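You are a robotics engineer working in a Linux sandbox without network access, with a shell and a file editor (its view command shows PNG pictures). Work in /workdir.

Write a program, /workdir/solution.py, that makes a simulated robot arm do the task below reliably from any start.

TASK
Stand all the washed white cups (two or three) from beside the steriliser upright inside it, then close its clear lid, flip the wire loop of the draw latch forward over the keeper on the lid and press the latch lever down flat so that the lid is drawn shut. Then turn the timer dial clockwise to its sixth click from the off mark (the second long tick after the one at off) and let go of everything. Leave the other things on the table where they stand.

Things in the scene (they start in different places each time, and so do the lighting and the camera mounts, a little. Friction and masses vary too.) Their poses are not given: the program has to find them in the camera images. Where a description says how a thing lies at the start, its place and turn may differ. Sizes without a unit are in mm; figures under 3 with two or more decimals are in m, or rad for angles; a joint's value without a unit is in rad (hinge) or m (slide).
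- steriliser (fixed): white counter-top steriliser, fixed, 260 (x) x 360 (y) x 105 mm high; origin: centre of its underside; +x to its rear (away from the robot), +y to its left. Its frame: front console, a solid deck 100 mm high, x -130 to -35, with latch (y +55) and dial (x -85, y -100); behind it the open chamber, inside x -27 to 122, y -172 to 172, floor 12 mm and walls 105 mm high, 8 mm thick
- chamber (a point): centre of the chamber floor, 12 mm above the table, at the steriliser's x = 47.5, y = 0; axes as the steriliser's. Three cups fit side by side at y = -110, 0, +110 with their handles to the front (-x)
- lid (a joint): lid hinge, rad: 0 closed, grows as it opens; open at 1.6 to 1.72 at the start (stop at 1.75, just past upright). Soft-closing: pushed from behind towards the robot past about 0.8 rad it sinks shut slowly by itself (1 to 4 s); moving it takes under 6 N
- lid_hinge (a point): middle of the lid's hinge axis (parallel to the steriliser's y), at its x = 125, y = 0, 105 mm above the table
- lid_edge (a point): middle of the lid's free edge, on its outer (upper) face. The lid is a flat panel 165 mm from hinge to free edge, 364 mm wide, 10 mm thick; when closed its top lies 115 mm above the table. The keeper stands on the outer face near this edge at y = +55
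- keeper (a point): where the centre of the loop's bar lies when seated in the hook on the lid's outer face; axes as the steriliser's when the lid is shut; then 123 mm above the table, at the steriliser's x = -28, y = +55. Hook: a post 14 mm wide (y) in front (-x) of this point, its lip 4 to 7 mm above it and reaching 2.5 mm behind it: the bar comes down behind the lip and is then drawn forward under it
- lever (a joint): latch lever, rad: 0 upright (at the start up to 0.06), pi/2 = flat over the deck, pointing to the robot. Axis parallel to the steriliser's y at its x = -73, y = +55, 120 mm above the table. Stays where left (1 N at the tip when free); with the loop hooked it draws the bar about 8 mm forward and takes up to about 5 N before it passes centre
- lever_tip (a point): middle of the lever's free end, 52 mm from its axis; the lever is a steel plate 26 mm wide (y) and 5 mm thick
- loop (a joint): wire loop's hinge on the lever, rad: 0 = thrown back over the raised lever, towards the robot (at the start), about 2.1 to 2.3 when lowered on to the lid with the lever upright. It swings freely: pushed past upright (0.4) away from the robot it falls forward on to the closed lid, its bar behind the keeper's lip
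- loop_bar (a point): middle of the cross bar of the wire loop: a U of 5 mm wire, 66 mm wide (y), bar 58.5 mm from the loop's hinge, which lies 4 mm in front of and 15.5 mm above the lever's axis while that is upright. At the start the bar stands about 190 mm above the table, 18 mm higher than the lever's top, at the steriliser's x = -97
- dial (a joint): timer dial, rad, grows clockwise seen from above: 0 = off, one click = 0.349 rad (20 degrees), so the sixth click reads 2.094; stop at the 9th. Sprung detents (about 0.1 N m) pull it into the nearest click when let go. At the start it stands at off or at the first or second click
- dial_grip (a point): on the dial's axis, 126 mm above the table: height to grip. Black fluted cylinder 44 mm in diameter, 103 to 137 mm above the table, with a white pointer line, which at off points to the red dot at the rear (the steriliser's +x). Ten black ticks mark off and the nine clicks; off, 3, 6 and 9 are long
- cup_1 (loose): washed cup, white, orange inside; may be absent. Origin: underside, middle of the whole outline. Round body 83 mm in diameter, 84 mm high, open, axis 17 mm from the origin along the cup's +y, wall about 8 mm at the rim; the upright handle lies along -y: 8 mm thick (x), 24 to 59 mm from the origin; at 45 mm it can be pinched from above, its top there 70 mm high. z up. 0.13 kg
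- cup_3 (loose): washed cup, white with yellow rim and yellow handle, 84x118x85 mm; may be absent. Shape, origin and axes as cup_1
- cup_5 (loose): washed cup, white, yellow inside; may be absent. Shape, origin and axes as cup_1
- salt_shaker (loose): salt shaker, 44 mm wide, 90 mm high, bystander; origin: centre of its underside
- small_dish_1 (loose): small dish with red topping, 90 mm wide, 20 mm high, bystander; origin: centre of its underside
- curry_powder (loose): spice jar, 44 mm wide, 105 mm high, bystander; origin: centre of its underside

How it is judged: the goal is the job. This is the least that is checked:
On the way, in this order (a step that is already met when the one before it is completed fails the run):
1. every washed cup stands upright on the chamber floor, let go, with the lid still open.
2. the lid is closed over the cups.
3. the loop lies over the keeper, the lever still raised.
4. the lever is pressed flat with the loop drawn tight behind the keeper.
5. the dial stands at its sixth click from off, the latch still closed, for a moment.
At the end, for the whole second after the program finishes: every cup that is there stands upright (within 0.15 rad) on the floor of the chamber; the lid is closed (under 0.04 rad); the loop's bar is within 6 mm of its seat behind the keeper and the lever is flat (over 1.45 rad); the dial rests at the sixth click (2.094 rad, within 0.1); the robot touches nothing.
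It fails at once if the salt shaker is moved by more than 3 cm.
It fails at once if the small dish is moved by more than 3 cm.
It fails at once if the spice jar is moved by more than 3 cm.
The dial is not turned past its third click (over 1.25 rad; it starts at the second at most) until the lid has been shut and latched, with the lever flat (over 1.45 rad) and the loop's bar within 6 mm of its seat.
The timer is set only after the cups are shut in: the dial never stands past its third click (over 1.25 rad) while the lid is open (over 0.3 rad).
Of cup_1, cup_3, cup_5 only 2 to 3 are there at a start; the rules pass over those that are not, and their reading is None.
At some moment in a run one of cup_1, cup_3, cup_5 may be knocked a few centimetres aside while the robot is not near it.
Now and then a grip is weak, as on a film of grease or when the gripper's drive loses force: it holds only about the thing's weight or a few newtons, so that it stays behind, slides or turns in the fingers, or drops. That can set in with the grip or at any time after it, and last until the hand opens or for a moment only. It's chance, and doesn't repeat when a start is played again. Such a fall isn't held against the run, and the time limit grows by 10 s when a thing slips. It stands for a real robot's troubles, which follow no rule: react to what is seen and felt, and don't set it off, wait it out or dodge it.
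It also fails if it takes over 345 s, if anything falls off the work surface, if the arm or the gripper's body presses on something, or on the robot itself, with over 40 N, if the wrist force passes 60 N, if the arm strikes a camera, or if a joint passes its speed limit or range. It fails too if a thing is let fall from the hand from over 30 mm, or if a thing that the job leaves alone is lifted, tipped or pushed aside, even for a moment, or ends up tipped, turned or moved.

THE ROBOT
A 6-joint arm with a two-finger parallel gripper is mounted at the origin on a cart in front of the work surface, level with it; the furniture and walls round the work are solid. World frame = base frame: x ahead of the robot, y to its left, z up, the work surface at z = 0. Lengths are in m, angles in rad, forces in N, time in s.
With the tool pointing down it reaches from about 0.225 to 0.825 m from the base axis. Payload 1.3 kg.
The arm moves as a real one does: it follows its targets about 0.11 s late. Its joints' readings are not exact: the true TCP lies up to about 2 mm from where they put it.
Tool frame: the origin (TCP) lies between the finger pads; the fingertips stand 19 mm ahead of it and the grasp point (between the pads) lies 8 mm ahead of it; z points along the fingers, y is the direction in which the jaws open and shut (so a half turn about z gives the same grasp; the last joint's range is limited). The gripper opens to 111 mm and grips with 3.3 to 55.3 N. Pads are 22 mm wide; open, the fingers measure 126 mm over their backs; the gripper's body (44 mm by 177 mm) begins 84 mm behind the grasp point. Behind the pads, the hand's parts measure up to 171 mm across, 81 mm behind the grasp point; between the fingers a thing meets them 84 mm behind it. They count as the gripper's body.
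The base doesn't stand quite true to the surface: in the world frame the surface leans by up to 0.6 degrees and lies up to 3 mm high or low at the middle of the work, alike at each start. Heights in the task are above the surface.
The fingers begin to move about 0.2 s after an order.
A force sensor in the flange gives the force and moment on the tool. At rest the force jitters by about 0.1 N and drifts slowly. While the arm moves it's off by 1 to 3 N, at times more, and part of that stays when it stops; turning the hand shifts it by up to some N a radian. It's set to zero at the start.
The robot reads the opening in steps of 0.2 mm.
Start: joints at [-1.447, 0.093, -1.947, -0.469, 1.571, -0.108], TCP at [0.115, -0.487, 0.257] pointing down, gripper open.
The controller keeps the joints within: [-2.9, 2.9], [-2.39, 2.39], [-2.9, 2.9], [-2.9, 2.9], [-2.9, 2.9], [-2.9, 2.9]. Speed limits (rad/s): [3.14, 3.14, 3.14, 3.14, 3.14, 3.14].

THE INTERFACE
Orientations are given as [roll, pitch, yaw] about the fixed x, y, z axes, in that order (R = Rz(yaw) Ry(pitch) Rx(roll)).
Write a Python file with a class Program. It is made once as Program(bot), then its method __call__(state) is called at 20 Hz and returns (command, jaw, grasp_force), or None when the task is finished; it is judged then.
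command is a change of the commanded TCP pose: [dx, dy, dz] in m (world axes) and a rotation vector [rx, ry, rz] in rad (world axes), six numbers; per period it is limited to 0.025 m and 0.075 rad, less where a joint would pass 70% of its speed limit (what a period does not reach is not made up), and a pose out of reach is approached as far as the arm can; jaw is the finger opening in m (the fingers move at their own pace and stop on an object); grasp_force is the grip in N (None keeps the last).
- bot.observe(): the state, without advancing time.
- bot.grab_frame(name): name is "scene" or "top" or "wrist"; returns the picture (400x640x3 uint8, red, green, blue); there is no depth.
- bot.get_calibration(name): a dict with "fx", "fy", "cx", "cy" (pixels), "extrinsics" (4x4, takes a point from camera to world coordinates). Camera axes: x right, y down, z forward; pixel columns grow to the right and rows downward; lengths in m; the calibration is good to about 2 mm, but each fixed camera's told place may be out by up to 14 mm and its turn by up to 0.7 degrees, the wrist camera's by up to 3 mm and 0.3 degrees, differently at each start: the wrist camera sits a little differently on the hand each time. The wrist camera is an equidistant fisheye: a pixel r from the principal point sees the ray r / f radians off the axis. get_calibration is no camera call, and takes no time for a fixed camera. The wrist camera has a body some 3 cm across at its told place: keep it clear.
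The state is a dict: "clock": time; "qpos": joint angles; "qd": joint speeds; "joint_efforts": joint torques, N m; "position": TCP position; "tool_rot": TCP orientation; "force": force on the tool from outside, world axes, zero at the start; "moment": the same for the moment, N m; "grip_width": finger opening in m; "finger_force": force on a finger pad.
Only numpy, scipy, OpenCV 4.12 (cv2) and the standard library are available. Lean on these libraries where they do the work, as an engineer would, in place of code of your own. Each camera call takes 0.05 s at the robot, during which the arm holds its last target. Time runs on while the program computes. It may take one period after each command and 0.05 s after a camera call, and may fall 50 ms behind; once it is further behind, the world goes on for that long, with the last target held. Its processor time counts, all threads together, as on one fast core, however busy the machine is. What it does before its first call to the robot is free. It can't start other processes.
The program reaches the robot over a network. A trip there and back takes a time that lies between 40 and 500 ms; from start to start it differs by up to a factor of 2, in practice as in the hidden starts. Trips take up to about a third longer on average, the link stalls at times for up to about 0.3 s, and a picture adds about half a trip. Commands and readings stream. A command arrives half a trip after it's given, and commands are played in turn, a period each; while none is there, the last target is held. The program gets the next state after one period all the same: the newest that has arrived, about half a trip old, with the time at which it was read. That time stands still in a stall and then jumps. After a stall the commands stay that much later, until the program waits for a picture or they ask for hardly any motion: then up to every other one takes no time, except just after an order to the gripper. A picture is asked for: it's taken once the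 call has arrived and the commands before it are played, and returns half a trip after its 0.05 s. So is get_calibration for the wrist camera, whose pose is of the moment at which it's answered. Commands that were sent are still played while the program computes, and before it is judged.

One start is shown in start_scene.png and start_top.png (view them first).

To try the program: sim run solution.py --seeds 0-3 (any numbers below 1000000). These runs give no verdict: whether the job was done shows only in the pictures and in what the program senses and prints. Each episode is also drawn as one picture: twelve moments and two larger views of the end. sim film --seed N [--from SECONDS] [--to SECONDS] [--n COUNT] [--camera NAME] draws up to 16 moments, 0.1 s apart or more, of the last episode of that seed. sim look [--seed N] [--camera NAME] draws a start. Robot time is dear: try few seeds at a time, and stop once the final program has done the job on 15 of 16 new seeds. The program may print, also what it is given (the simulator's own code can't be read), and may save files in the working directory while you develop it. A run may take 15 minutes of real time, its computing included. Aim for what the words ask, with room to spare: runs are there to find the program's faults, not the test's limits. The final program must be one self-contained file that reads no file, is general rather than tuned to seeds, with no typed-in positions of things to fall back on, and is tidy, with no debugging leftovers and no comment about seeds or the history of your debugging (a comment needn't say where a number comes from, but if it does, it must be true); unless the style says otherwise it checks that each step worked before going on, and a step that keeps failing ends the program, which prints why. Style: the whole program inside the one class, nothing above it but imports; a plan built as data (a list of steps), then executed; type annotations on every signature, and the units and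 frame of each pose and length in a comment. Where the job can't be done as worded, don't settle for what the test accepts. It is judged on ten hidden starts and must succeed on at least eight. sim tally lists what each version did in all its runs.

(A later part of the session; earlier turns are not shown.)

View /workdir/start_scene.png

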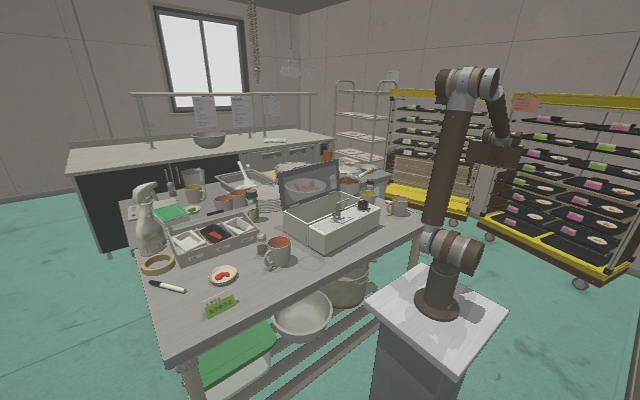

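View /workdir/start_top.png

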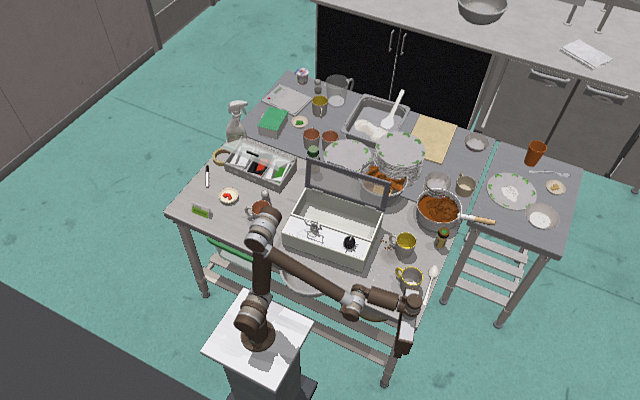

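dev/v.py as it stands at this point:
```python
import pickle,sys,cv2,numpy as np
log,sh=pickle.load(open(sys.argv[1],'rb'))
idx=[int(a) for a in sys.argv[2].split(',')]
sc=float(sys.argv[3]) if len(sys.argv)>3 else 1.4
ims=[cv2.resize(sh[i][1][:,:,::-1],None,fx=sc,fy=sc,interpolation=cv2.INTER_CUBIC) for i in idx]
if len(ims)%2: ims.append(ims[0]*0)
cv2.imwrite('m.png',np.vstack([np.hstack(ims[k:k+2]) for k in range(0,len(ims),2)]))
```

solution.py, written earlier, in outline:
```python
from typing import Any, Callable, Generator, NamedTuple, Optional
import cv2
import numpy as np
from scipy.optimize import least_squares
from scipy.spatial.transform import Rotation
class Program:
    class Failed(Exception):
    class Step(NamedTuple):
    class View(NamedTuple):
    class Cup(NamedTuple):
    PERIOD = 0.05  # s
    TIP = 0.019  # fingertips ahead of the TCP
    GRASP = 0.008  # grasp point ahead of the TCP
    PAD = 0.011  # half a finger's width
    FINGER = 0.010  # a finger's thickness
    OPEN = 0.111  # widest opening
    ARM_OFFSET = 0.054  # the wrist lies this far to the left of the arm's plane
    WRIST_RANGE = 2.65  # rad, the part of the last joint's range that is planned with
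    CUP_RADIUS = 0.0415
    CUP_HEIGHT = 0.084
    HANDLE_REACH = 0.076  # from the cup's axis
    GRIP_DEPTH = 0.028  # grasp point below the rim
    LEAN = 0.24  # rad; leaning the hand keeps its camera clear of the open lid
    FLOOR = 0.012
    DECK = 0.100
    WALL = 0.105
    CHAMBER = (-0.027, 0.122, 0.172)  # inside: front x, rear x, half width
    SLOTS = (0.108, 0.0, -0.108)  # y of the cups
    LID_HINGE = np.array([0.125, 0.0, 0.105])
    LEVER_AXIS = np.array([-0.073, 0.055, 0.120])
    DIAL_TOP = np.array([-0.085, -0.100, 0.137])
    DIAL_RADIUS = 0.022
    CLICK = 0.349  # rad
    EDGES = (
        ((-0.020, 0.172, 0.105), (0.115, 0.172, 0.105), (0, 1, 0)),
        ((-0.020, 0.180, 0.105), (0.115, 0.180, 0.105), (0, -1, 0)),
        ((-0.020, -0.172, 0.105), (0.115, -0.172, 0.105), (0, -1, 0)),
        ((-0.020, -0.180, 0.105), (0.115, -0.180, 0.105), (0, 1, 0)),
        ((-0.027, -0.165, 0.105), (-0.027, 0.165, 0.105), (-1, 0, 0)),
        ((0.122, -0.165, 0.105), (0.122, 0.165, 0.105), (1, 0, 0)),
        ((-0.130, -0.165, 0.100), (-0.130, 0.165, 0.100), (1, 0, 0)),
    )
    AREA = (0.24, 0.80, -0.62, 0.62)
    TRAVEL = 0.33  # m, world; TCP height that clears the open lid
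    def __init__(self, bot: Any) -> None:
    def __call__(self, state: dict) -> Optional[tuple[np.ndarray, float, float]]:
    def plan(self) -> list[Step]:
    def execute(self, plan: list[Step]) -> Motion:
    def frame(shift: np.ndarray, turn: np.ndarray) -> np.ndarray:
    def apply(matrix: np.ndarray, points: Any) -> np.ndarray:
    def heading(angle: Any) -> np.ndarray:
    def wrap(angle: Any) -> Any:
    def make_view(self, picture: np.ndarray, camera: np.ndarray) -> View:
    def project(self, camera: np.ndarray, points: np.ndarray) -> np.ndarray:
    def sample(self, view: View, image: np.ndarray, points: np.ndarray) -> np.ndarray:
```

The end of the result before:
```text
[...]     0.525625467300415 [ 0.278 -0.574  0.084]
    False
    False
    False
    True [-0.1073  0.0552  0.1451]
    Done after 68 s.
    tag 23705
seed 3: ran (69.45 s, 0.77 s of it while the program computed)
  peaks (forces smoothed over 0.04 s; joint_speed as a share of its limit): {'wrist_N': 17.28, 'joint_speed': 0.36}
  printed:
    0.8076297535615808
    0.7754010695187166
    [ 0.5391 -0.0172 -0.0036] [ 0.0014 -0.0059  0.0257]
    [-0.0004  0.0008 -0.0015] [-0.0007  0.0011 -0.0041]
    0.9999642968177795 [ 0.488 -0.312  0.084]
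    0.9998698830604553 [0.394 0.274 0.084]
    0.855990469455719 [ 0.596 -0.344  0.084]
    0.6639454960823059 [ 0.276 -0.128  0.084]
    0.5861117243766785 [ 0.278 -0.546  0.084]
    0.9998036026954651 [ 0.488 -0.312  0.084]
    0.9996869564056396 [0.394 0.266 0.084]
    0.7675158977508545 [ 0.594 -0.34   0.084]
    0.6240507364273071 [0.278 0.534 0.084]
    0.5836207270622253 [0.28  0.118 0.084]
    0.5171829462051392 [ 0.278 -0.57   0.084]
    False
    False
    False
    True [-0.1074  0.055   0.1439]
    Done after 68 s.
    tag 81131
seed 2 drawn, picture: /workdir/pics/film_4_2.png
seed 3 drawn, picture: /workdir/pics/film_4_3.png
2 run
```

```bash
cd /workdir; cat > dev/v.py <<'E'
import pickle,sys,cv2,numpy as np
log,sh=pickle.load(open(sys.argv[1],'rb'))
print([(i,s['who'],round(s['st']['clock'])) for i,s in enumerate(sh)])
idx=[int(a) for a in sys.argv[2].split(',')]
sc=float(sys.argv[3]) if len(sys.argv)>3 else 1.0
n=int(3/sc+0.01)
ims=[cv2.resize(cv2.convertScaleAbs(sh[i]['im'][:340,:,::-1],alpha=1.3),None,fx=sc,fy=sc,interpolation=cv2.INTER_CUBIC) for i in idx]
while len(ims)%n: ims.append(ims[0]*0)
cv2.imwrite('m.png',np.vstack([np.hstack(ims[k:k+n]) for k in range(0,len(ims),n)]))
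E
python3 dev/v.py d/ex2_81131.pkl 0,1,2,3,4,5,6,7,8,9,10,11,12,13,14,15,16
cat > dev/lg.py <<'E'
import pickle,sys,numpy as np
np.set_printoptions(precision=1,suppress=True,linewidth=170)
log,sh=pickle.load(open(sys.argv[1],'rb'))
a,b,k=float(sys.argv[2]),float(sys.argv[3]),int(sys.argv[4])
B=np.linalg.inv(sh[-1]['box'])
for st,p,j,n in [l for l in log if a<=l[0]['clock']<=b][::k]:
    print('%.2f'%st['clock'],(B[:3,:3]@st['position']+B[:3,3])*1e3,(st['position']-p[:3])*1e3,'yaw %.2f'%st['tool_rot'][2],st['force'],'mz %.2f w %.1f ff %.1f'%(st['moment'][2],st['grip_width']*1e3,st['finger_force']),n)
E
python3 dev/lg.py d/ex2_81131.pkl 29 68 5
```

View /workdir/m.png

```text
[(0, 'go', 6), (1, 'go', 8), (2, 'go', 11), (3, 'go', 14), (4, 'go', 18), (5, 'go', 21), (6, 'go', 23), (7, 'go', 28), (8, 'go', 30), (9, 'go', 39), (10, 'go', 43), (11, 'go', 47), (12, 'go', 56), (13, 'go', 58), (14, 'go', 60), (15, 'go', 62), (16, 'go', 68)]
29.02 [-163.4  143.4  333.3] [-22.3  77.3   3.8] yaw 0.14 [-0.9 -0.  -0.5] mz 0.01 w 0.4 ff 0.0 go/travel/move
29.28 [-148.6   80.7  331.3] [-9.1 25.2 52. ] yaw 0.06 [-1.9  0.1  0.1] mz 0.00 w 0.4 ff 0.0 go/travel/move
29.55 [-139.9   53.3  293.8] [ 0.5 -1.9 39.5] yaw 0.02 [-2.7  0.1  0. ] mz -0.00 w 0.4 ff 0.0 go/travel/move
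29.79 [-141.    53.9  257. ] [-0.4 -1.3  2.7] yaw 0.02 [-1.9  0.5 -1. ] mz -0.01 w 0.4 ff 0.0 go/look/settle
30.05 [-140.4   54.   255.1] [ 0.3 -1.2  0.3] yaw 0.02 [-1.6 -0.1  0.2] mz -0.00 w 0.4 ff 0.0 go/travel/move
30.57 [-140.6   54.7  254.5] [ -0.   -0.5 -37.3] yaw 0.02 [-1.7 -0.2 -0.1] mz -0.01 w 0.4 ff 0.0 go/travel/move
30.83 [-142.4   55.3  275.4] [-22.6   4.1 -57.6] yaw 0.03 [-1.9  0.   0.7] mz 0.01 w 0.4 ff 0.0 go/travel/move
31.07 [-130.3   55.   323.2] [-70.7  16.  -11.1] yaw 0.03 [-2.  -0.5  1.3] mz -0.01 w 0.4 ff 0.0 go/travel/move
31.32 [-79.1  45.4 329.9] [-80.5  20.   -4.1] yaw 0.04 [-1.2 -0.8 -0.5] mz -0.00 w 0.4 ff 0.0 go/travel/move
31.58 [-15.   33.  329.9] [-77.3  21.5  -3.7] yaw 0.04 [-1.6 -0.6  0.6] mz 0.00 w 0.4 ff 0.0 go/travel/move
31.82 [ 44.3  20.5 329.4] [-78.9  22.8  -3.9] yaw 0.04 [-2.2 -0.2 -1.2] mz -0.00 w 0.4 ff 0.0 go/travel/move
32.08 [107.6   7.1 328.7] [-72.3  22.4  -0.1] yaw 0.04 [-2.3 -0.7 -0.7] mz -0.01 w 0.4 ff 0.0 go/travel/move
32.33 [167.4  -5.7 326.5] [-24.2  13.5  47.7] yaw 0.04 [-1.2 -0.7 -0.2] mz -0.00 w 0.4 ff 0.0 go/travel/move
32.58 [191.4 -13.7 291.9] [ 0.1  6.2 38.6] yaw 0.04 [-0.7 -1.1  0.4] mz -0.00 w 0.4 ff 0.0 go/travel/move
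32.80 [190.5 -14.9 254.3] [-0.4  5.   1. ] yaw 0.03 [-2.1  0.1 -0.7] mz 0.01 w 0.4 ff 0.0 go/feel/settle
33.08 [191.2 -16.8 253. ] [ 0.3  3.2 -0.3] yaw 0.03 [-1.7  0.4  0.2] mz -0.00 w 0.4 ff 0.0 go/feel/settle
33.33 [190.9 -19.8 252.7] [ 0.   0.2 -0.5] yaw 0.03 [-1.5 -0.1 -0.1] mz -0.00 w 0.4 ff 0.0 go/feel/settle
33.58 [190.8 -20.3 252.7] [ 6.6 -0.2 -2.9] yaw 0.03 [-1.6  0.1 -0.2] mz -0.02 w 0.4 ff 0.0 go/feel/move
33.83 [186.7 -20.2 248.4] [ 18.9   0.3 -12. ] yaw 0.03 [-1.5  0.6 -0.4] mz -0.00 w 0.4 ff 0.0 go/feel/move
34.07 [173.4 -20.1 257.8] [22.5  0.5 -5.4] yaw 0.03 [-0.9 -0.2  0. ] mz 0.00 w 0.4 ff 0.0 go/feel/move
34.33 [156.  -20.  262.6] [22.2  0.5 -1.4] yaw 0.03 [ 0.7 -0.3 -0.8] mz 0.01 w 0.4 ff 0.8 go/feel/move
34.58 [138.1 -20.  263.8] [21.4  0.5  1.1] yaw 0.03 [ 0.3 -0.6 -1.8] mz 0.00 w 0.4 ff 0.9 go/feel/move
34.83 [121.  -19.9 263.7] [21.1  0.7  4.4] yaw 0.03 [ 0.2  0.  -1.6] mz -0.02 w 0.4 ff 0.8 go/feel/move
35.08 [104.6 -19.8 261.1] [21.   0.7  7.3] yaw 0.03 [-0.2  0.1 -1.3] mz -0.00 w 0.4 ff 0.7 go/feel/move
35.32 [ 88.7 -19.8 256.3] [20.6  0.7  9.9] yaw 0.03 [ 0.3 -0.1 -0.4] mz 0.01 w 0.4 ff 0.6 go/feel/move
35.58 [ 71.9 -19.8 249. ] [18.2  0.7 11.8] yaw 0.03 [-0.1  0.7 -0.1] mz 0.01 w 0.4 ff 0.6 go/feel/move
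35.83 [ 57.6 -19.7 240.5] [17.2  0.6 14.2] yaw 0.03 [0.1 0.2 0.2] mz 0.01 w 0.4 ff 0.5 go/feel/move
36.06 [ 44.8 -19.7 230.7] [15.8  0.6 16.4] yaw 0.03 [-0.2  0.2  0.8] mz -0.01 w 0.4 ff 0.4 go/feel/move
36.33 [ 31.7 -19.7 217.8] [5.5 0.4 6.5] yaw 0.03 [-0.9  0.5  0.6] mz -0.01 w 0.4 ff 0.4 go/feel/settle
36.58 [ 25.8 -20.2 210.9] [-0.4 -0.2 -0.4] yaw 0.03 [-1.6 -0.2  0. ] mz -0.00 w 0.4 ff 0.0 go/feel/settle
36.83 [ 26.  -20.3 211.2] [ -0.2  -0.4 -14.5] yaw 0.03 [-1.5 -0.1 -0.1] mz -0.00 w 0.4 ff 0.0 go/travel/move
36.95 [ 26.  -20.3 211.2] [ 12.   -5.5 -59.1] yaw 0.03 [-1.3  0.1 -0.3] mz -0.01 w 0.4 ff 0.0 go/travel/move
37.32 [ 22.7 -19.7 237.2] [ 61.4 -27.1 -36.3] yaw 0.03 [-1.1  0.9 -1.9] mz 0.01 w 0.4 ff 0.0 go/travel/move
37.58 [  2.4 -16.1 276.2] [ 96.4 -47.4   2.5] yaw 0.01 [-0.8 -0.4  1.3] mz -0.00 w 0.4 ff 0.0 go/travel/move
37.81 [-48.8   8.4 276.7] [ 89.2 -42.9  12.3] yaw 0.02 [-1.3  0.2  0.8] mz 0.00 w 0.4 ff 0.0 go/travel/move
38.08 [-107.5   37.7  278.1] [ 33.4 -16.7  23.9] yaw 0.02 [-1.  -0.1  0.2] mz 0.00 w 0.4 ff 0.0 go/look/settle
38.33 [-138.4   52.6  261.8] [ 2.2 -2.6  7.5] yaw 0.02 [-2.   0.8 -0.6] mz -0.01 w 0.4 ff 0.0 go/look/settle
38.58 [-140.4   54.1  257.7] [ 0.2 -1.1  3.3] yaw 0.02 [-1.4 -0.2  0.1] mz -0.00 w 0.4 ff 0.0 go/look/settle
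38.83 [-140.7   55.   255.4] [-0.1 -0.2  1.1] yaw 0.03 [-1.7 -0.1  0.1] mz -0.01 w 0.4 ff 0.0 go/look/settle
39.35 [-140.7   55.2  254.4] [-0.1 -0.   0.1] yaw 0.03 [-1.5 -0.1  0.1] mz 0.00 w 0.4 ff 0.0 go/wait
39.60 [-140.7   55.2  254.4] [-0.1 -0.   0. ] yaw 0.03 [-1.7  0.1 -0.1] mz 0.00 w 0.4 ff 0.0 go/wait
39.86 [-140.7   55.2  254.4] [-0.1 -0.   0. ] yaw 0.03 [-1.6 -0.   0.3] mz -0.00 w 0.4 ff 0.0 go/wait
40.09 [-140.7   55.2  254.4] [-0.1 -0.   0. ] yaw 0.03 [-1.7  0.   0.4] mz -0.01 w 0.4 ff 0.0 go/wait
40.35 [-140.7   55.2  254.4] [-0.1 -0.   0. ] yaw 0.03 [-1.7 -0.1  0.1] mz -0.01 w 0.4 ff 0.0 go/wait
40.59 [-140.7   55.2  254.4] [-0.1 -0.   0. ] yaw 0.03 [-1.7  0.   0.4] mz -0.01 w 0.4 ff 0.0 go/wait
40.85 [-140.7   55.2  254.4] [-0.1 -0.   0. ] yaw 0.03 [-1.7  0.1  0.1] mz -0.01 w 0.4 ff 0.0 go/wait
41.10 [-140.7   55.2  254.4] [-0.1 -0.   0. ] yaw 0.03 [-1.6 -0.1  0.3] mz -0.01 w 0.4 ff 0.0 go/wait
41.33 [-140.7   55.2  254.4] [-0.1 -0.   0. ] yaw 0.03 [-1.8  0.1  0.3] mz 0.00 w 0.4 ff 0.0 go/wait
41.61 [-140.7   55.2  254.4] [-0.1 -0.   0.1] yaw 0.03 [-1.7 -0.   0.1] mz -0.01 w 0.4 ff 0.0 go/wait
41.86 [-140.7   55.2  254.4] [-0.1 -0.   0. ] yaw 0.03 [-1.7 -0.2  0.4] mz -0.01 w 0.4 ff 0.0 go/wait
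42.11 [-140.7   55.2  254.4] [-0.1 -0.   0. ] yaw 0.03 [-1.7  0.   0.2] mz -0.00 w 0.4 ff 0.0 go/wait
42.63 [-140.7   55.2  254.4] [-1.6 -0.   1.8] yaw 0.03 [-1.7  0.1  0.4] mz 0.01 w 0.4 ff 0.0 go/travel/move
42.90 [-139.3   55.2  253.7] [-9.6 -0.2 40.3] yaw 0.03 [-1.9  0.1  0.6] mz 0.01 w 0.4 ff 0.0 go/travel/move
43.14 [-130.8   55.   223.3] [-1.  -0.1 24.3] yaw 0.03 [-1.   0.3  0.4] mz -0.00 w 0.4 ff 0.0 go/feel/settle
43.39 [-130.2   55.1  199.2] [-0.4  0.   0.2] yaw 0.03 [-2.1 -0.3 -0.2] mz -0.01 w 0.4 ff 0.0 go/feel/settle
43.64 [-129.8   55.   199.2] [-1.  -0.   0.2] yaw 0.03 [-1.9 -0.1 -0.1] mz 0.00 w 0.4 ff 0.0 go/feel/move
43.90 [-129.8   55.   198.9] [-9.6 -0.3 -0.2] yaw 0.03 [-1.8  0.2  0.1] mz -0.01 w 0.4 ff 0.0 go/feel/move
44.14 [-125.2   55.2  196.5] [-14.7  -0.2  -2.6] yaw 0.03 [-2.   0.3 -0.3] mz 0.01 w 0.4 ff 0.0 go/feel/move
44.39 [-113.5   55.   198.4] [-12.8  -0.4  -0.7] yaw 0.03 [-1.6  0.3 -0. ] mz 0.00 w 0.4 ff 0.0 go/feel/move
44.65 [-102.7   54.9  199.1] [-11.7  -0.4   0.1] yaw 0.03 [-1.7 -0.2  0. ] mz 0.00 w 0.4 ff 0.0 go/feel/move
44.90 [-92.9  54.9 199.2] [-11.5  -0.4   0.2] yaw 0.03 [-2.2 -0.1 -0.3] mz -0.00 w 0.4 ff 0.0 go/feel/move
45.15 [-83.4  54.9 199.1] [-11.8  -0.4  -0. ] yaw 0.03 [-1.7 -0.2 -0.9] mz -0.01 w 0.4 ff 0.0 go/feel/move
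45.39 [-74.4  54.9 199. ] [-11.4  -0.4  -0.1] yaw 0.03 [-1.6  0.2  0.1] mz -0.00 w 0.4 ff 0.0 go/feel/move
45.66 [-64.6  54.9 199. ] [-2.7 -0.2  0. ] yaw 0.03 [-2.   0.   0.4] mz 0.01 w 0.4 ff 0.0 go/feel/settle
45.90 [-62.   54.9 199. ] [-0.1 -0.1 -0.4] yaw 0.03 [-2.   0.  -0.2] mz -0.01 w 0.4 ff 0.0 go/travel/move
46.15 [-62.1  54.9 199. ] [ 12.5   0.2 -21.9] yaw 0.03 [-1.9  0.1 -0.2] mz -0.00 w 0.4 ff 0.0 go/travel/move
46.41 [-68.4  54.8 212.8] [ 58.6   1.1 -11.1] yaw 0.02 [-1.4 -0.  -0.5] mz 0.01 w 0.4 ff 0.0 go/travel/move
46.65 [-109.7   56.2  226.5] [31.   1.8  2.3] yaw 0.03 [-2.5 -0.2  0.3] mz -0.01 w 0.4 ff 0.0 go/look/settle
46.91 [-137.5   56.   226.1] [3.2 0.9 1.7] yaw 0.03 [-1.6  0.1 -0.4] mz 0.00 w 0.4 ff 0.0 go/look/settle
47.12 [-139.9   55.1  224.9] [ 0.4 -0.   0.5] yaw 0.03 [-1.5  0.1 -0.3] mz -0.01 w 0.4 ff 0.0 go/travel/move
47.67 [-140.8   54.9  224.5] [-37.1  -1.2   0.1] yaw 0.03 [-1.6 -0.1 -0.3] mz -0.00 w 0.4 ff 0.0 go/travel/move
47.92 [-122.    53.8  222.9] [-68.1  -3.   10.6] yaw 0.02 [-1.8  0.3 -0.2] mz 0.01 w 0.4 ff 0.0 go/travel/move
48.20 [-63.4  52.1 216.9] [-13.6  -3.4  37.3] yaw 0.02 [-1.1  0.2  1.4] mz -0.01 w 0.4 ff 0.0 go/travel/move
48.45 [-50.1  52.4 184.8] [-0.2 -2.7  5.8] yaw 0.02 [-2.1  0.7 -1.4] mz -0.00 w 0.4 ff 0.0 go/feel/settle
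48.67 [-49.3  53.9 180.8] [ 0.6 -1.1  1.8] yaw 0.02 [-1.9  0.1 -0.1] mz 0.01 w 0.4 ff 0.0 go/feel/settle
48.95 [-49.8  54.9 179.4] [ 0.8 -0.1  0.4] yaw 0.03 [-1.7  0.  -0.2] mz -0.00 w 0.4 ff 0.0 go/feel/move
49.18 [-50.1  55.1 179. ] [6.  0.2 0. ] yaw 0.03 [-1.5 -0.1  0.3] mz -0.02 w 0.4 ff 0.0 go/feel/move
49.44 [-55.3  55.4 175.3] [ 7.1  0.5 -3.9] yaw 0.03 [-1.5  0.   0.1] mz 0.00 w 0.4 ff 0.0 go/feel/move
49.68 [-60.6  55.7 178. ] [ 7.9  0.9 -1.2] yaw 0.03 [ 1.1 -0.2 -3.3] mz -0.00 w 0.4 ff 1.7 go/feel/move
49.92 [-67.   55.6 179.2] [7.7 0.8 0.8] yaw 0.03 [-1.7 -0.3 -0.3] mz 0.00 w 0.4 ff 0.0 go/feel/move
50.18 [-72.6  55.7 179.3] [8.1 0.9 2.7] yaw 0.03 [ 0.7  0.5 -1.1] mz -0.01 w 0.4 ff 0.7 go/feel/move
50.43 [-79.5  55.5 177.1] [6.8 0.7 3.2] yaw 0.03 [-1.6  0.1  0.2] mz -0.00 w 0.4 ff 0.1 go/feel/move
50.69 [-84.6  55.1 175.2] [6.9 0.2 4.7] yaw 0.03 [-0.1  0.5 -0.5] mz 0.01 w 0.4 ff 0.5 go/feel/move
50.94 [-90.4  54.9 171.4] [ 5.6 -0.   5.1] yaw 0.03 [-1.   0.3  0.2] mz 0.00 w 0.4 ff 0.2 go/feel/move
51.19 [-94.9  54.8 167.7] [ 5.2 -0.1  6.2] yaw 0.03 [-0.8 -0.1  0.3] mz -0.02 w 0.4 ff 0.4 go/feel/move
51.44 [-99.2  54.8 163.7] [ 4.1 -0.1  7.4] yaw 0.03 [-0.8  0.3  0.1] mz 0.00 w 0.4 ff 0.2 go/feel/move
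51.68 [-102.3   54.8  160.3] [ 3.5 -0.1  9.8] yaw 0.03 [-2.2 -0.3  1.8] mz -0.01 w 0.4 ff 0.8 go/feel/move
51.95 [-105.8   54.8  152. ] [ 1.2 -0.2  5. ] yaw 0.03 [-1.5 -0.2 -0. ] mz -0.01 w 0.4 ff 0.0 go/feel/move
52.18 [-107.2   54.9  147.4] [-0.1 -0.1  0.4] yaw 0.03 [-1.8  0.2  0.2] mz -0.02 w 0.4 ff 0.0 go/feel/settle
52.43 [-107.1   54.9  147. ] [-0.1 -0.1  0. ] yaw 0.03 [-1.6  0.2 -0.1] mz 0.01 w 0.4 ff 0.0 go/feel/settle
52.69 [-107.1   54.9  147. ] [-0.  -0.1  0.5] yaw 0.03 [-1.6  0.2 -0.2] mz 0.00 w 0.4 ff 0.0 go/feel/move
52.95 [-106.8   54.9  147.2] [ 0.5 -0.1  1.9] yaw 0.03 [-1.8  0.2  0.2] mz 0.00 w 0.4 ff 0.0 go/feel/move
53.19 [-107.4   54.9  145.5] [-0.  -0.1  1.4] yaw 0.03 [-1.7 -0.  -0.1] mz -0.02 w 0.4 ff 0.0 go/feel/move
53.44 [-107.4   54.9  144.3] [ 0.  -0.1  1.5] yaw 0.03 [-1.5  0.   0. ] mz -0.01 w 0.4 ff 0.0 go/feel/move
53.68 [-107.4   54.9  144. ] [ 0.2 -0.1  2.1] yaw 0.03 [-7.1  0.2  7.2] mz 0.01 w 0.4 ff 3.7 go/feel/move
53.95 [-107.4   54.9  143.9] [ 0. -0.  0.] yaw 0.03 [-11.7   0.6  14. ] mz 0.01 w 0.4 ff 7.0 go/feel/move
54.19 [-107.4   54.9  143.9] [  0.    0.  -13.7] yaw 0.03 [-11.    0.5  13.9] mz -0.01 w 0.4 ff 7.0 go/travel/move
54.43 [-110.7   54.7  144.3] [ -1.1  -0.3 -66. ] yaw 0.02 [-1.3  0.4 -2.2] mz 0.00 w 0.4 ff 0.0 go/travel/move
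54.67 [-110.8   54.2  186.1] [ 27.9  -0.1 -38.1] yaw 0.02 [-1.   0.5  0.2] mz -0.02 w 0.4 ff 0.0 go/travel/move
54.93 [-129.3   54.3  221.3] [11.5 -0.6 -2.9] yaw 0.02 [-1.2 -0.4  1.5] mz 0.00 w 0.4 ff 0.0 go/look/settle
55.19 [-140.3   55.2  223. ] [ 0.5  0.1 -1.3] yaw 0.03 [-1.2  0.  -0.6] mz 0.01 w 0.4 ff 0.0 go/look/settle
55.72 [-140.8   55.1  224.4] [ 0.7 14.3  2.8] yaw 0.03 [-1.6 -0.1 -0. ] mz -0.01 w 0.4 ff 0.0 go/travel/move
55.98 [-142.4   46.   222.1] [ 2.4 62.5 11.6] yaw 0.03 [-1.1  1.5 -0.1] mz -0.02 w 6.9 ff 0.0 go/travel/move
56.21 [-145.7   -1.1  216.3] [ 3.4 74.6 17.1] yaw 0.03 [-1.2 -0.3 -0.7] mz -0.01 w 42.6 ff 0.0 go/travel/move
56.48 [-150.6  -62.9  204.7] [ 1.5 37.1 10.2] yaw 0.02 [-1.7 -0.  -0.2] mz 0.00 w 60.0 ff 0.0 go/travel/move
56.72 [-155.8 -100.1  196.2] [-2.7 -0.2  1.5] yaw 0.02 [-1.5  0.2 -0.3] mz -0.00 w 60.0 ff 0.0 go/look/settle
56.96 [-155.5 -101.5  194. ] [-2.4 -1.6 -0.7] yaw 0.02 [-1.7 -0.2 -0.1] mz -0.02 w 60.0 ff 0.0 go/look/settle
57.22 [-154.4 -100.2  193.7] [-1.3 -0.3 -0.9] yaw 0.02 [-1.8  0.   0.3] mz 0.01 w 60.0 ff 0.0 go/look/settle
57.73 [-153.1  -99.8  194.6] [-5.7 -0.  -0. ] yaw 0.03 [-1.7 -0.1  0.1] mz 0.00 w 60.0 ff 0.0 go/travel/move
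57.98 [-151.1 -100.1  194.6] [-26.6  -0.8  -0. ] yaw 0.05 [-2.   0.2 -0.5] mz -0.02 w 60.0 ff 0.0 go/travel/move
58.26 [-130.1 -101.1  194.6] [-29.4  -1.9   0.1] yaw 0.26 [-2.6  0.2 -0.7] mz 0.01 w 60.0 ff 0.0 go/travel/move
58.50 [-106.3 -101.4  195. ] [-21.2  -2.1  21.6] yaw 0.50 [-2.  -0.7 -0.5] mz 0.01 w 60.0 ff 0.0 go/travel/move
58.76 [-87.5 -99.5 184.4] [-2.9  0.3 45.9] yaw 0.70 [-2.6  0.  -1.6] mz 0.01 w 60.0 ff 0.0 go/travel/move
59.01 [-80.3 -98.8 151.1] [ 4.5  1.2 13.1] yaw 0.73 [-2.  -0.8 -1. ] mz 0.00 w 60.0 ff 0.0 go/look/settle
59.25 [-81.9 -99.  140.2] [3.  1.  2.2] yaw 0.73 [-2.1 -0.9 -0. ] mz -0.00 w 60.0 ff 0.0 go/look/settle
59.50 [-83.7 -98.6 138.7] [1.1 1.4 0.7] yaw 0.73 [-2.1 -0.8  0.3] mz -0.01 w 60.0 ff 0.0 go/look/settle
60.02 [ -84.9 -100.1  138.2] [ 0.  -0.1  0.2] yaw 0.73 [-2.5 -0.7  0.2] mz -0.01 w 60.0 ff 0.0 go/set_jaw
60.29 [ -84.9 -100.2  138.2] [-0.  -0.2  0.2] yaw 0.73 [-2.3 -0.7  0.2] mz 0.00 w 48.9 ff 0.0 go/set_jaw
60.52 [ -84.5 -101.2  138.5] [ 0.4 -1.3  0.5] yaw 0.72 [ 3.3 -2.6 -4. ] mz 0.03 w 43.8 ff 12.0 go/look/settle
60.77 [ -84.4 -101.3  138.5] [ 0.5 -1.3  0.5] yaw 0.72 [ 2.2 -1.5 -1.9] mz 0.06 w 43.8 ff 12.0 go/look/settle
61.03 [ -84.5 -101.3  138.4] [ 0.5 -1.3  0.4] yaw 0.72 [ 1.9 -2.  -1.4] mz 0.06 w 43.8 ff 12.0 go/look/settle
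61.28 [ -84.5 -101.3  138.4] [ 0.5 -1.3  0.4] yaw 0.72 [ 2.2 -2.1 -1.7] mz 0.05 w 43.8 ff 12.0 go/look/settle
61.92 [ -84.5 -101.3  138.5] [ 0.5 -1.3  0.5] yaw 0.72 [ 1.3 -1.8 -0.5] mz 0.05 w 43.8 ff 12.0 go/move
62.17 [ -84.5 -101.3  138.5] [ 0.4 -1.3  0.5] yaw 0.70 [ 3.  -1.6 -2.2] mz 0.08 w 43.8 ff 12.0 go/move
62.41 [ -84.5 -101.2  138.5] [ 0.4 -1.2  0.5] yaw 0.61 [ 1.  -1.3 -0. ] mz 0.03 w 43.8 ff 12.0 go/move
62.65 [ -84.5 -101.1  138.4] [ 0.4 -1.1  0.4] yaw 0.47 [ 2.  -1.3 -0.6] mz -0.01 w 43.8 ff 12.0 go/move
62.92 [ -84.6 -101.   138.5] [ 0.3 -1.   0.5] yaw 0.36 [ 2.6 -0.6  0.3] mz 0.17 w 43.8 ff 12.0 go/move
63.17 [ -84.6 -100.8  138.4] [ 0.3 -0.8  0.4] yaw 0.23 [ 0.3 -0.5  0.9] mz 0.01 w 43.8 ff 12.0 go/move
63.40 [ -84.6 -100.7  138.4] [ 0.3 -0.7  0.4] yaw 0.10 [-0.   0.3  2.2] mz -0.06 w 43.8 ff 12.0 go/move
63.67 [ -84.6 -100.6  138.4] [ 0.3 -0.6  0.4] yaw -0.02 [ 0.2 -0.3  0.5] mz 0.10 w 43.8 ff 12.0 go/move
63.90 [ -84.6 -100.4  138.4] [ 0.3 -0.4  0.4] yaw -0.13 [ 0.4 -0.5  1.4] mz 0.01 w 43.8 ff 12.0 go/move
64.14 [ -84.6 -100.3  138.4] [ 0.3 -0.3  0.5] yaw -0.27 [ 1.7 -0.3  1.8] mz -0.04 w 43.8 ff 12.0 go/move
64.41 [ -84.5 -100.1  138.4] [ 0.3 -0.2  0.4] yaw -0.38 [ 0.2 -0.6  1.8] mz 0.07 w 43.8 ff 12.0 go/move
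64.67 [ -84.5 -100.   138.4] [ 0.4 -0.   0.4] yaw -0.52 [0.9 0.1 1.3] mz -0.00 w 43.8 ff 12.0 go/move
64.92 [-84.5 -99.8 138.4] [0.4 0.2 0.4] yaw -0.65 [1.6 0.  1.2] mz -0.07 w 43.8 ff 12.0 go/settle
65.17 [-84.4 -99.8 138.4] [0.4 0.1 0.4] yaw -0.67 [ 1.9 -0.4  0.7] mz 0.01 w 43.8 ff 12.0 go/settle
65.42 [-84.5 -99.9 138.4] [0.4 0.1 0.4] yaw -0.67 [ 1.5 -0.2  1.1] mz -0.00 w 43.8 ff 12.0 go/set_jaw
65.67 [-86.4 -97.7 136. ] [-1.6  2.2 -2. ] yaw -0.67 [-0.5  0.6 -0.7] mz -0.01 w 49.1 ff 0.0 go/set_jaw
65.91 [-86.9 -98.5 136.1] [-2.   1.4 -8.8] yaw -0.67 [-0.2  0.3  0.4] mz -0.01 w 60.0 ff 0.0 go/travel/move
66.17 [-88.2 -98.3 135.3] [  0.5   1.7 -53.6] yaw -0.67 [-0.1  1.  -0. ] mz -0.02 w 60.0 ff 0.0 go/travel/move
66.38 [-90.2 -97.9 162.1] [ 20.1   2.6 -32.2] yaw -0.67 [-0.4  1.5  0.3] mz -0.01 w 60.0 ff 0.0 go/travel/move
66.67 [-103.1  -98.2  190.9] [30.8  2.5 -3.5] yaw -0.48 [-1.1  0.7  0.7] mz -0.01 w 60.0 ff 0.0 go/travel/move
66.91 [-126.3  -98.1  190.6] [25.8  2.5 -3.9] yaw -0.25 [ 0.4 -0.1  0.8] mz -0.00 w 60.0 ff 0.0 go/travel/move
67.13 [-147.1  -98.5  190.8] [ 6.   1.6 -3.8] yaw -0.05 [-2.5 -0.1 -0.1] mz 0.00 w 60.0 ff 0.0 go/look/settle
67.40 [-154.1  -99.9  192.2] [-1.  -0.  -2.4] yaw 0.03 [-1.8  0.1  0.2] mz 0.00 w 60.0 ff 0.0 go/look/settle
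67.46 [-153.9 -100.   192.8] [-0.9 -0.1 -1.9] yaw 0.03 [-1.5 -0.2 -0.3] mz -0.00 w 60.0 ff 0.0 go/look/settle
```

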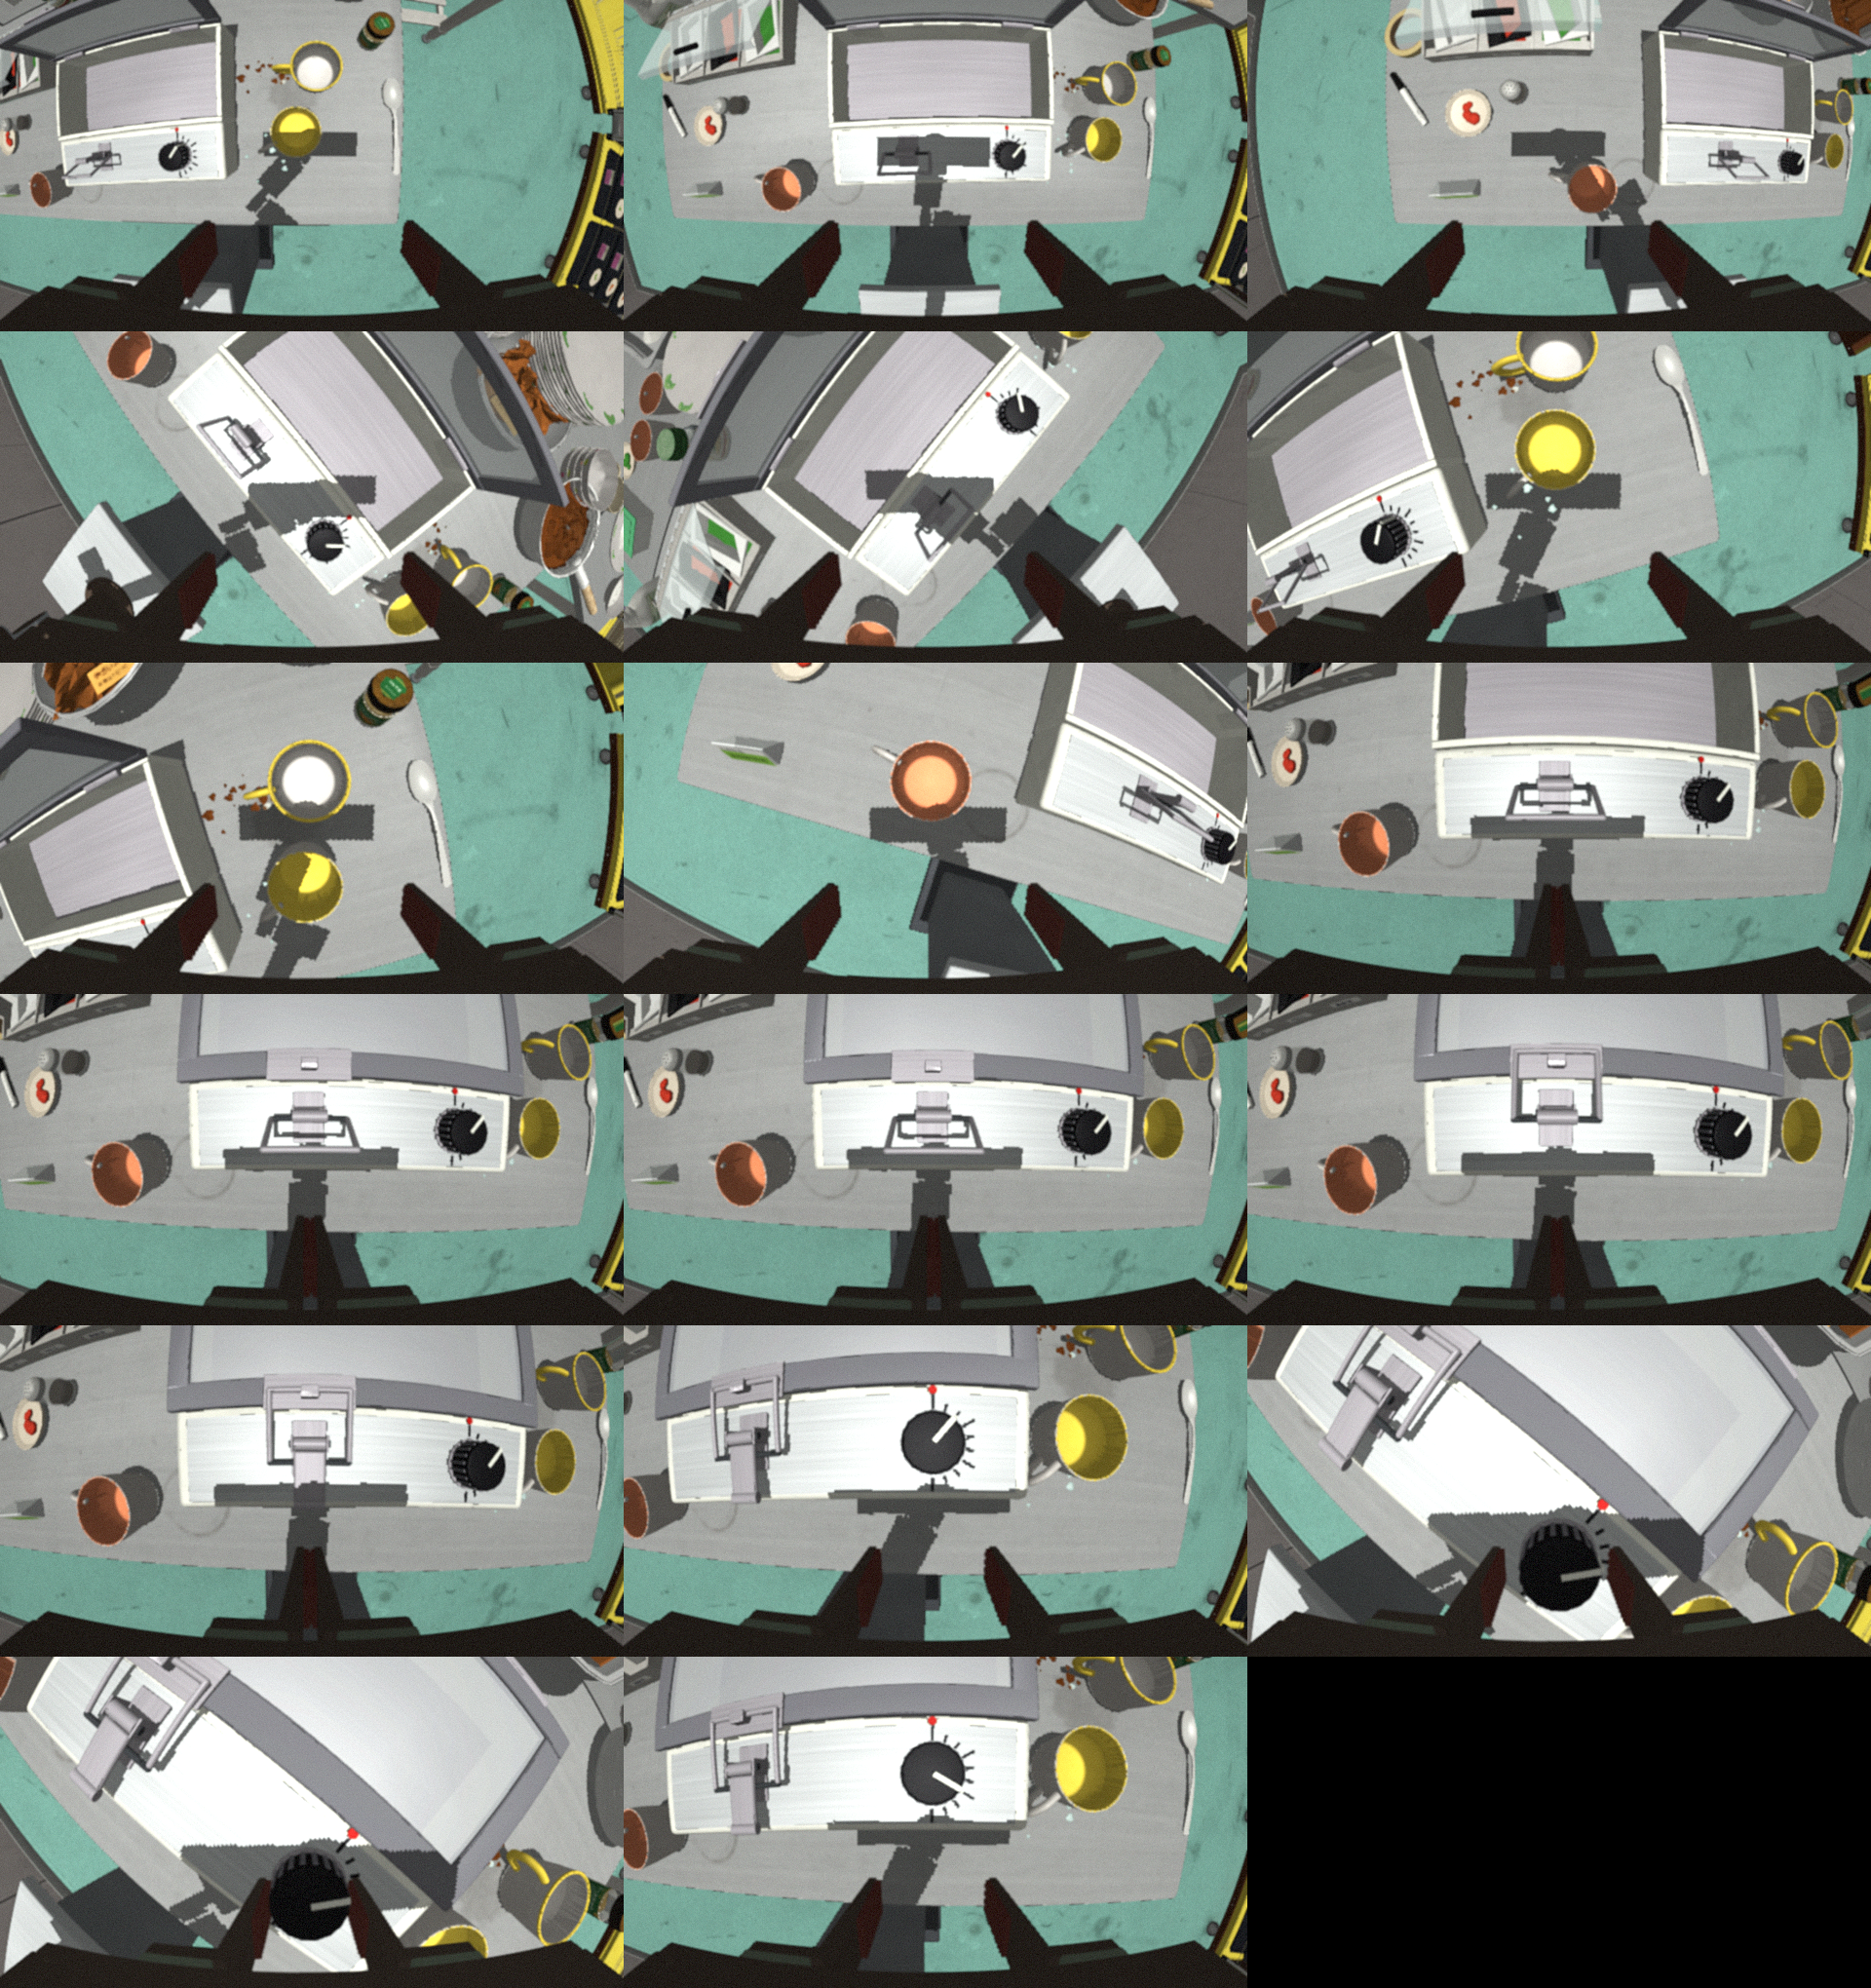

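```bash
cd /workdir; cat > dev/ld.py <<'E'
import sys,time,pickle,cv2,numpy as np,glob; sys.path[:0]=['dev','.']
from scipy.spatial.transform import Rotation as Ro
from solution import Program
np.set_printoptions(precision=4,suppress=True,linewidth=170)
def load(f):
    log,sh=pickle.load(open(f,'rb')); P=Program(None); P.lens=sh[0]['lens']; P.box=sh[-1]['box']; P.mount_fix=sh[-1]['fix']
    return P,sh,[P.make_view(s['im'],s['cam']) for s in sh],log
def orth(P,v,im,c,h,res=0.0005,box=False):
    a=np.arange(h,-h,-res); X,Y=np.meshgrid(a,a,indexing='ij'); G=np.stack([X,Y,0*X],-1)+c
    if box: G=P.apply(P.box,G)
    return cv2.remap(cv2.convertScaleAbs(im[:,:,::-1],alpha=1.25),P.project(v.camera@P.mount_fix,G).astype(np.float32),None,cv2.INTER_CUBIC)
def tile(ims,n):
    ims=list(ims)
    while len(ims)%n: ims.append(ims[0]*0)
    cv2.imwrite('m.png',np.vstack([np.hstack(ims[k:k+n]) for k in range(0,len(ims),n)]))
E
cat > dev/t2.py <<'E'
from ld import *
o=[]
for f in ('d/ex2_23705.pkl','d/ex2_81131.pkl'):
    P,sh,V,log=load(f); n=len(sh)
    for i in range(5,n-9): o.append(orth(P,V[i],sh[i]['im'],sh[i]['cups'][0]*(1,1,0.8),0.09))
for f in ('d/ex2_23705.pkl','d/ex2_81131.pkl'):
    P,sh,V,log=load(f); n=len(sh)
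    for i in (n-9,n-8,n-7,n-6,n-5): o.append(orth(P,V[i],sh[i]['im'],np.array([-0.07,0.055,0.12]),0.072,0.0004,True))
for f in ('d/ex2_23705.pkl','d/ex2_81131.pkl'):
    P,sh,V,log=load(f); n=len(sh)
    for i in (n-4,n-1): o.append(orth(P,V[i],sh[i]['im'],P.DIAL_TOP,0.036,0.0002,True))
    o.append(orth(P,V[2],sh[2]['im'],np.array([0.6,0.38,0.09]),0.09))
tile([x[:360,:360] for x in o],5)
E
python3 dev/t2.py
```

View /workdir/m.png

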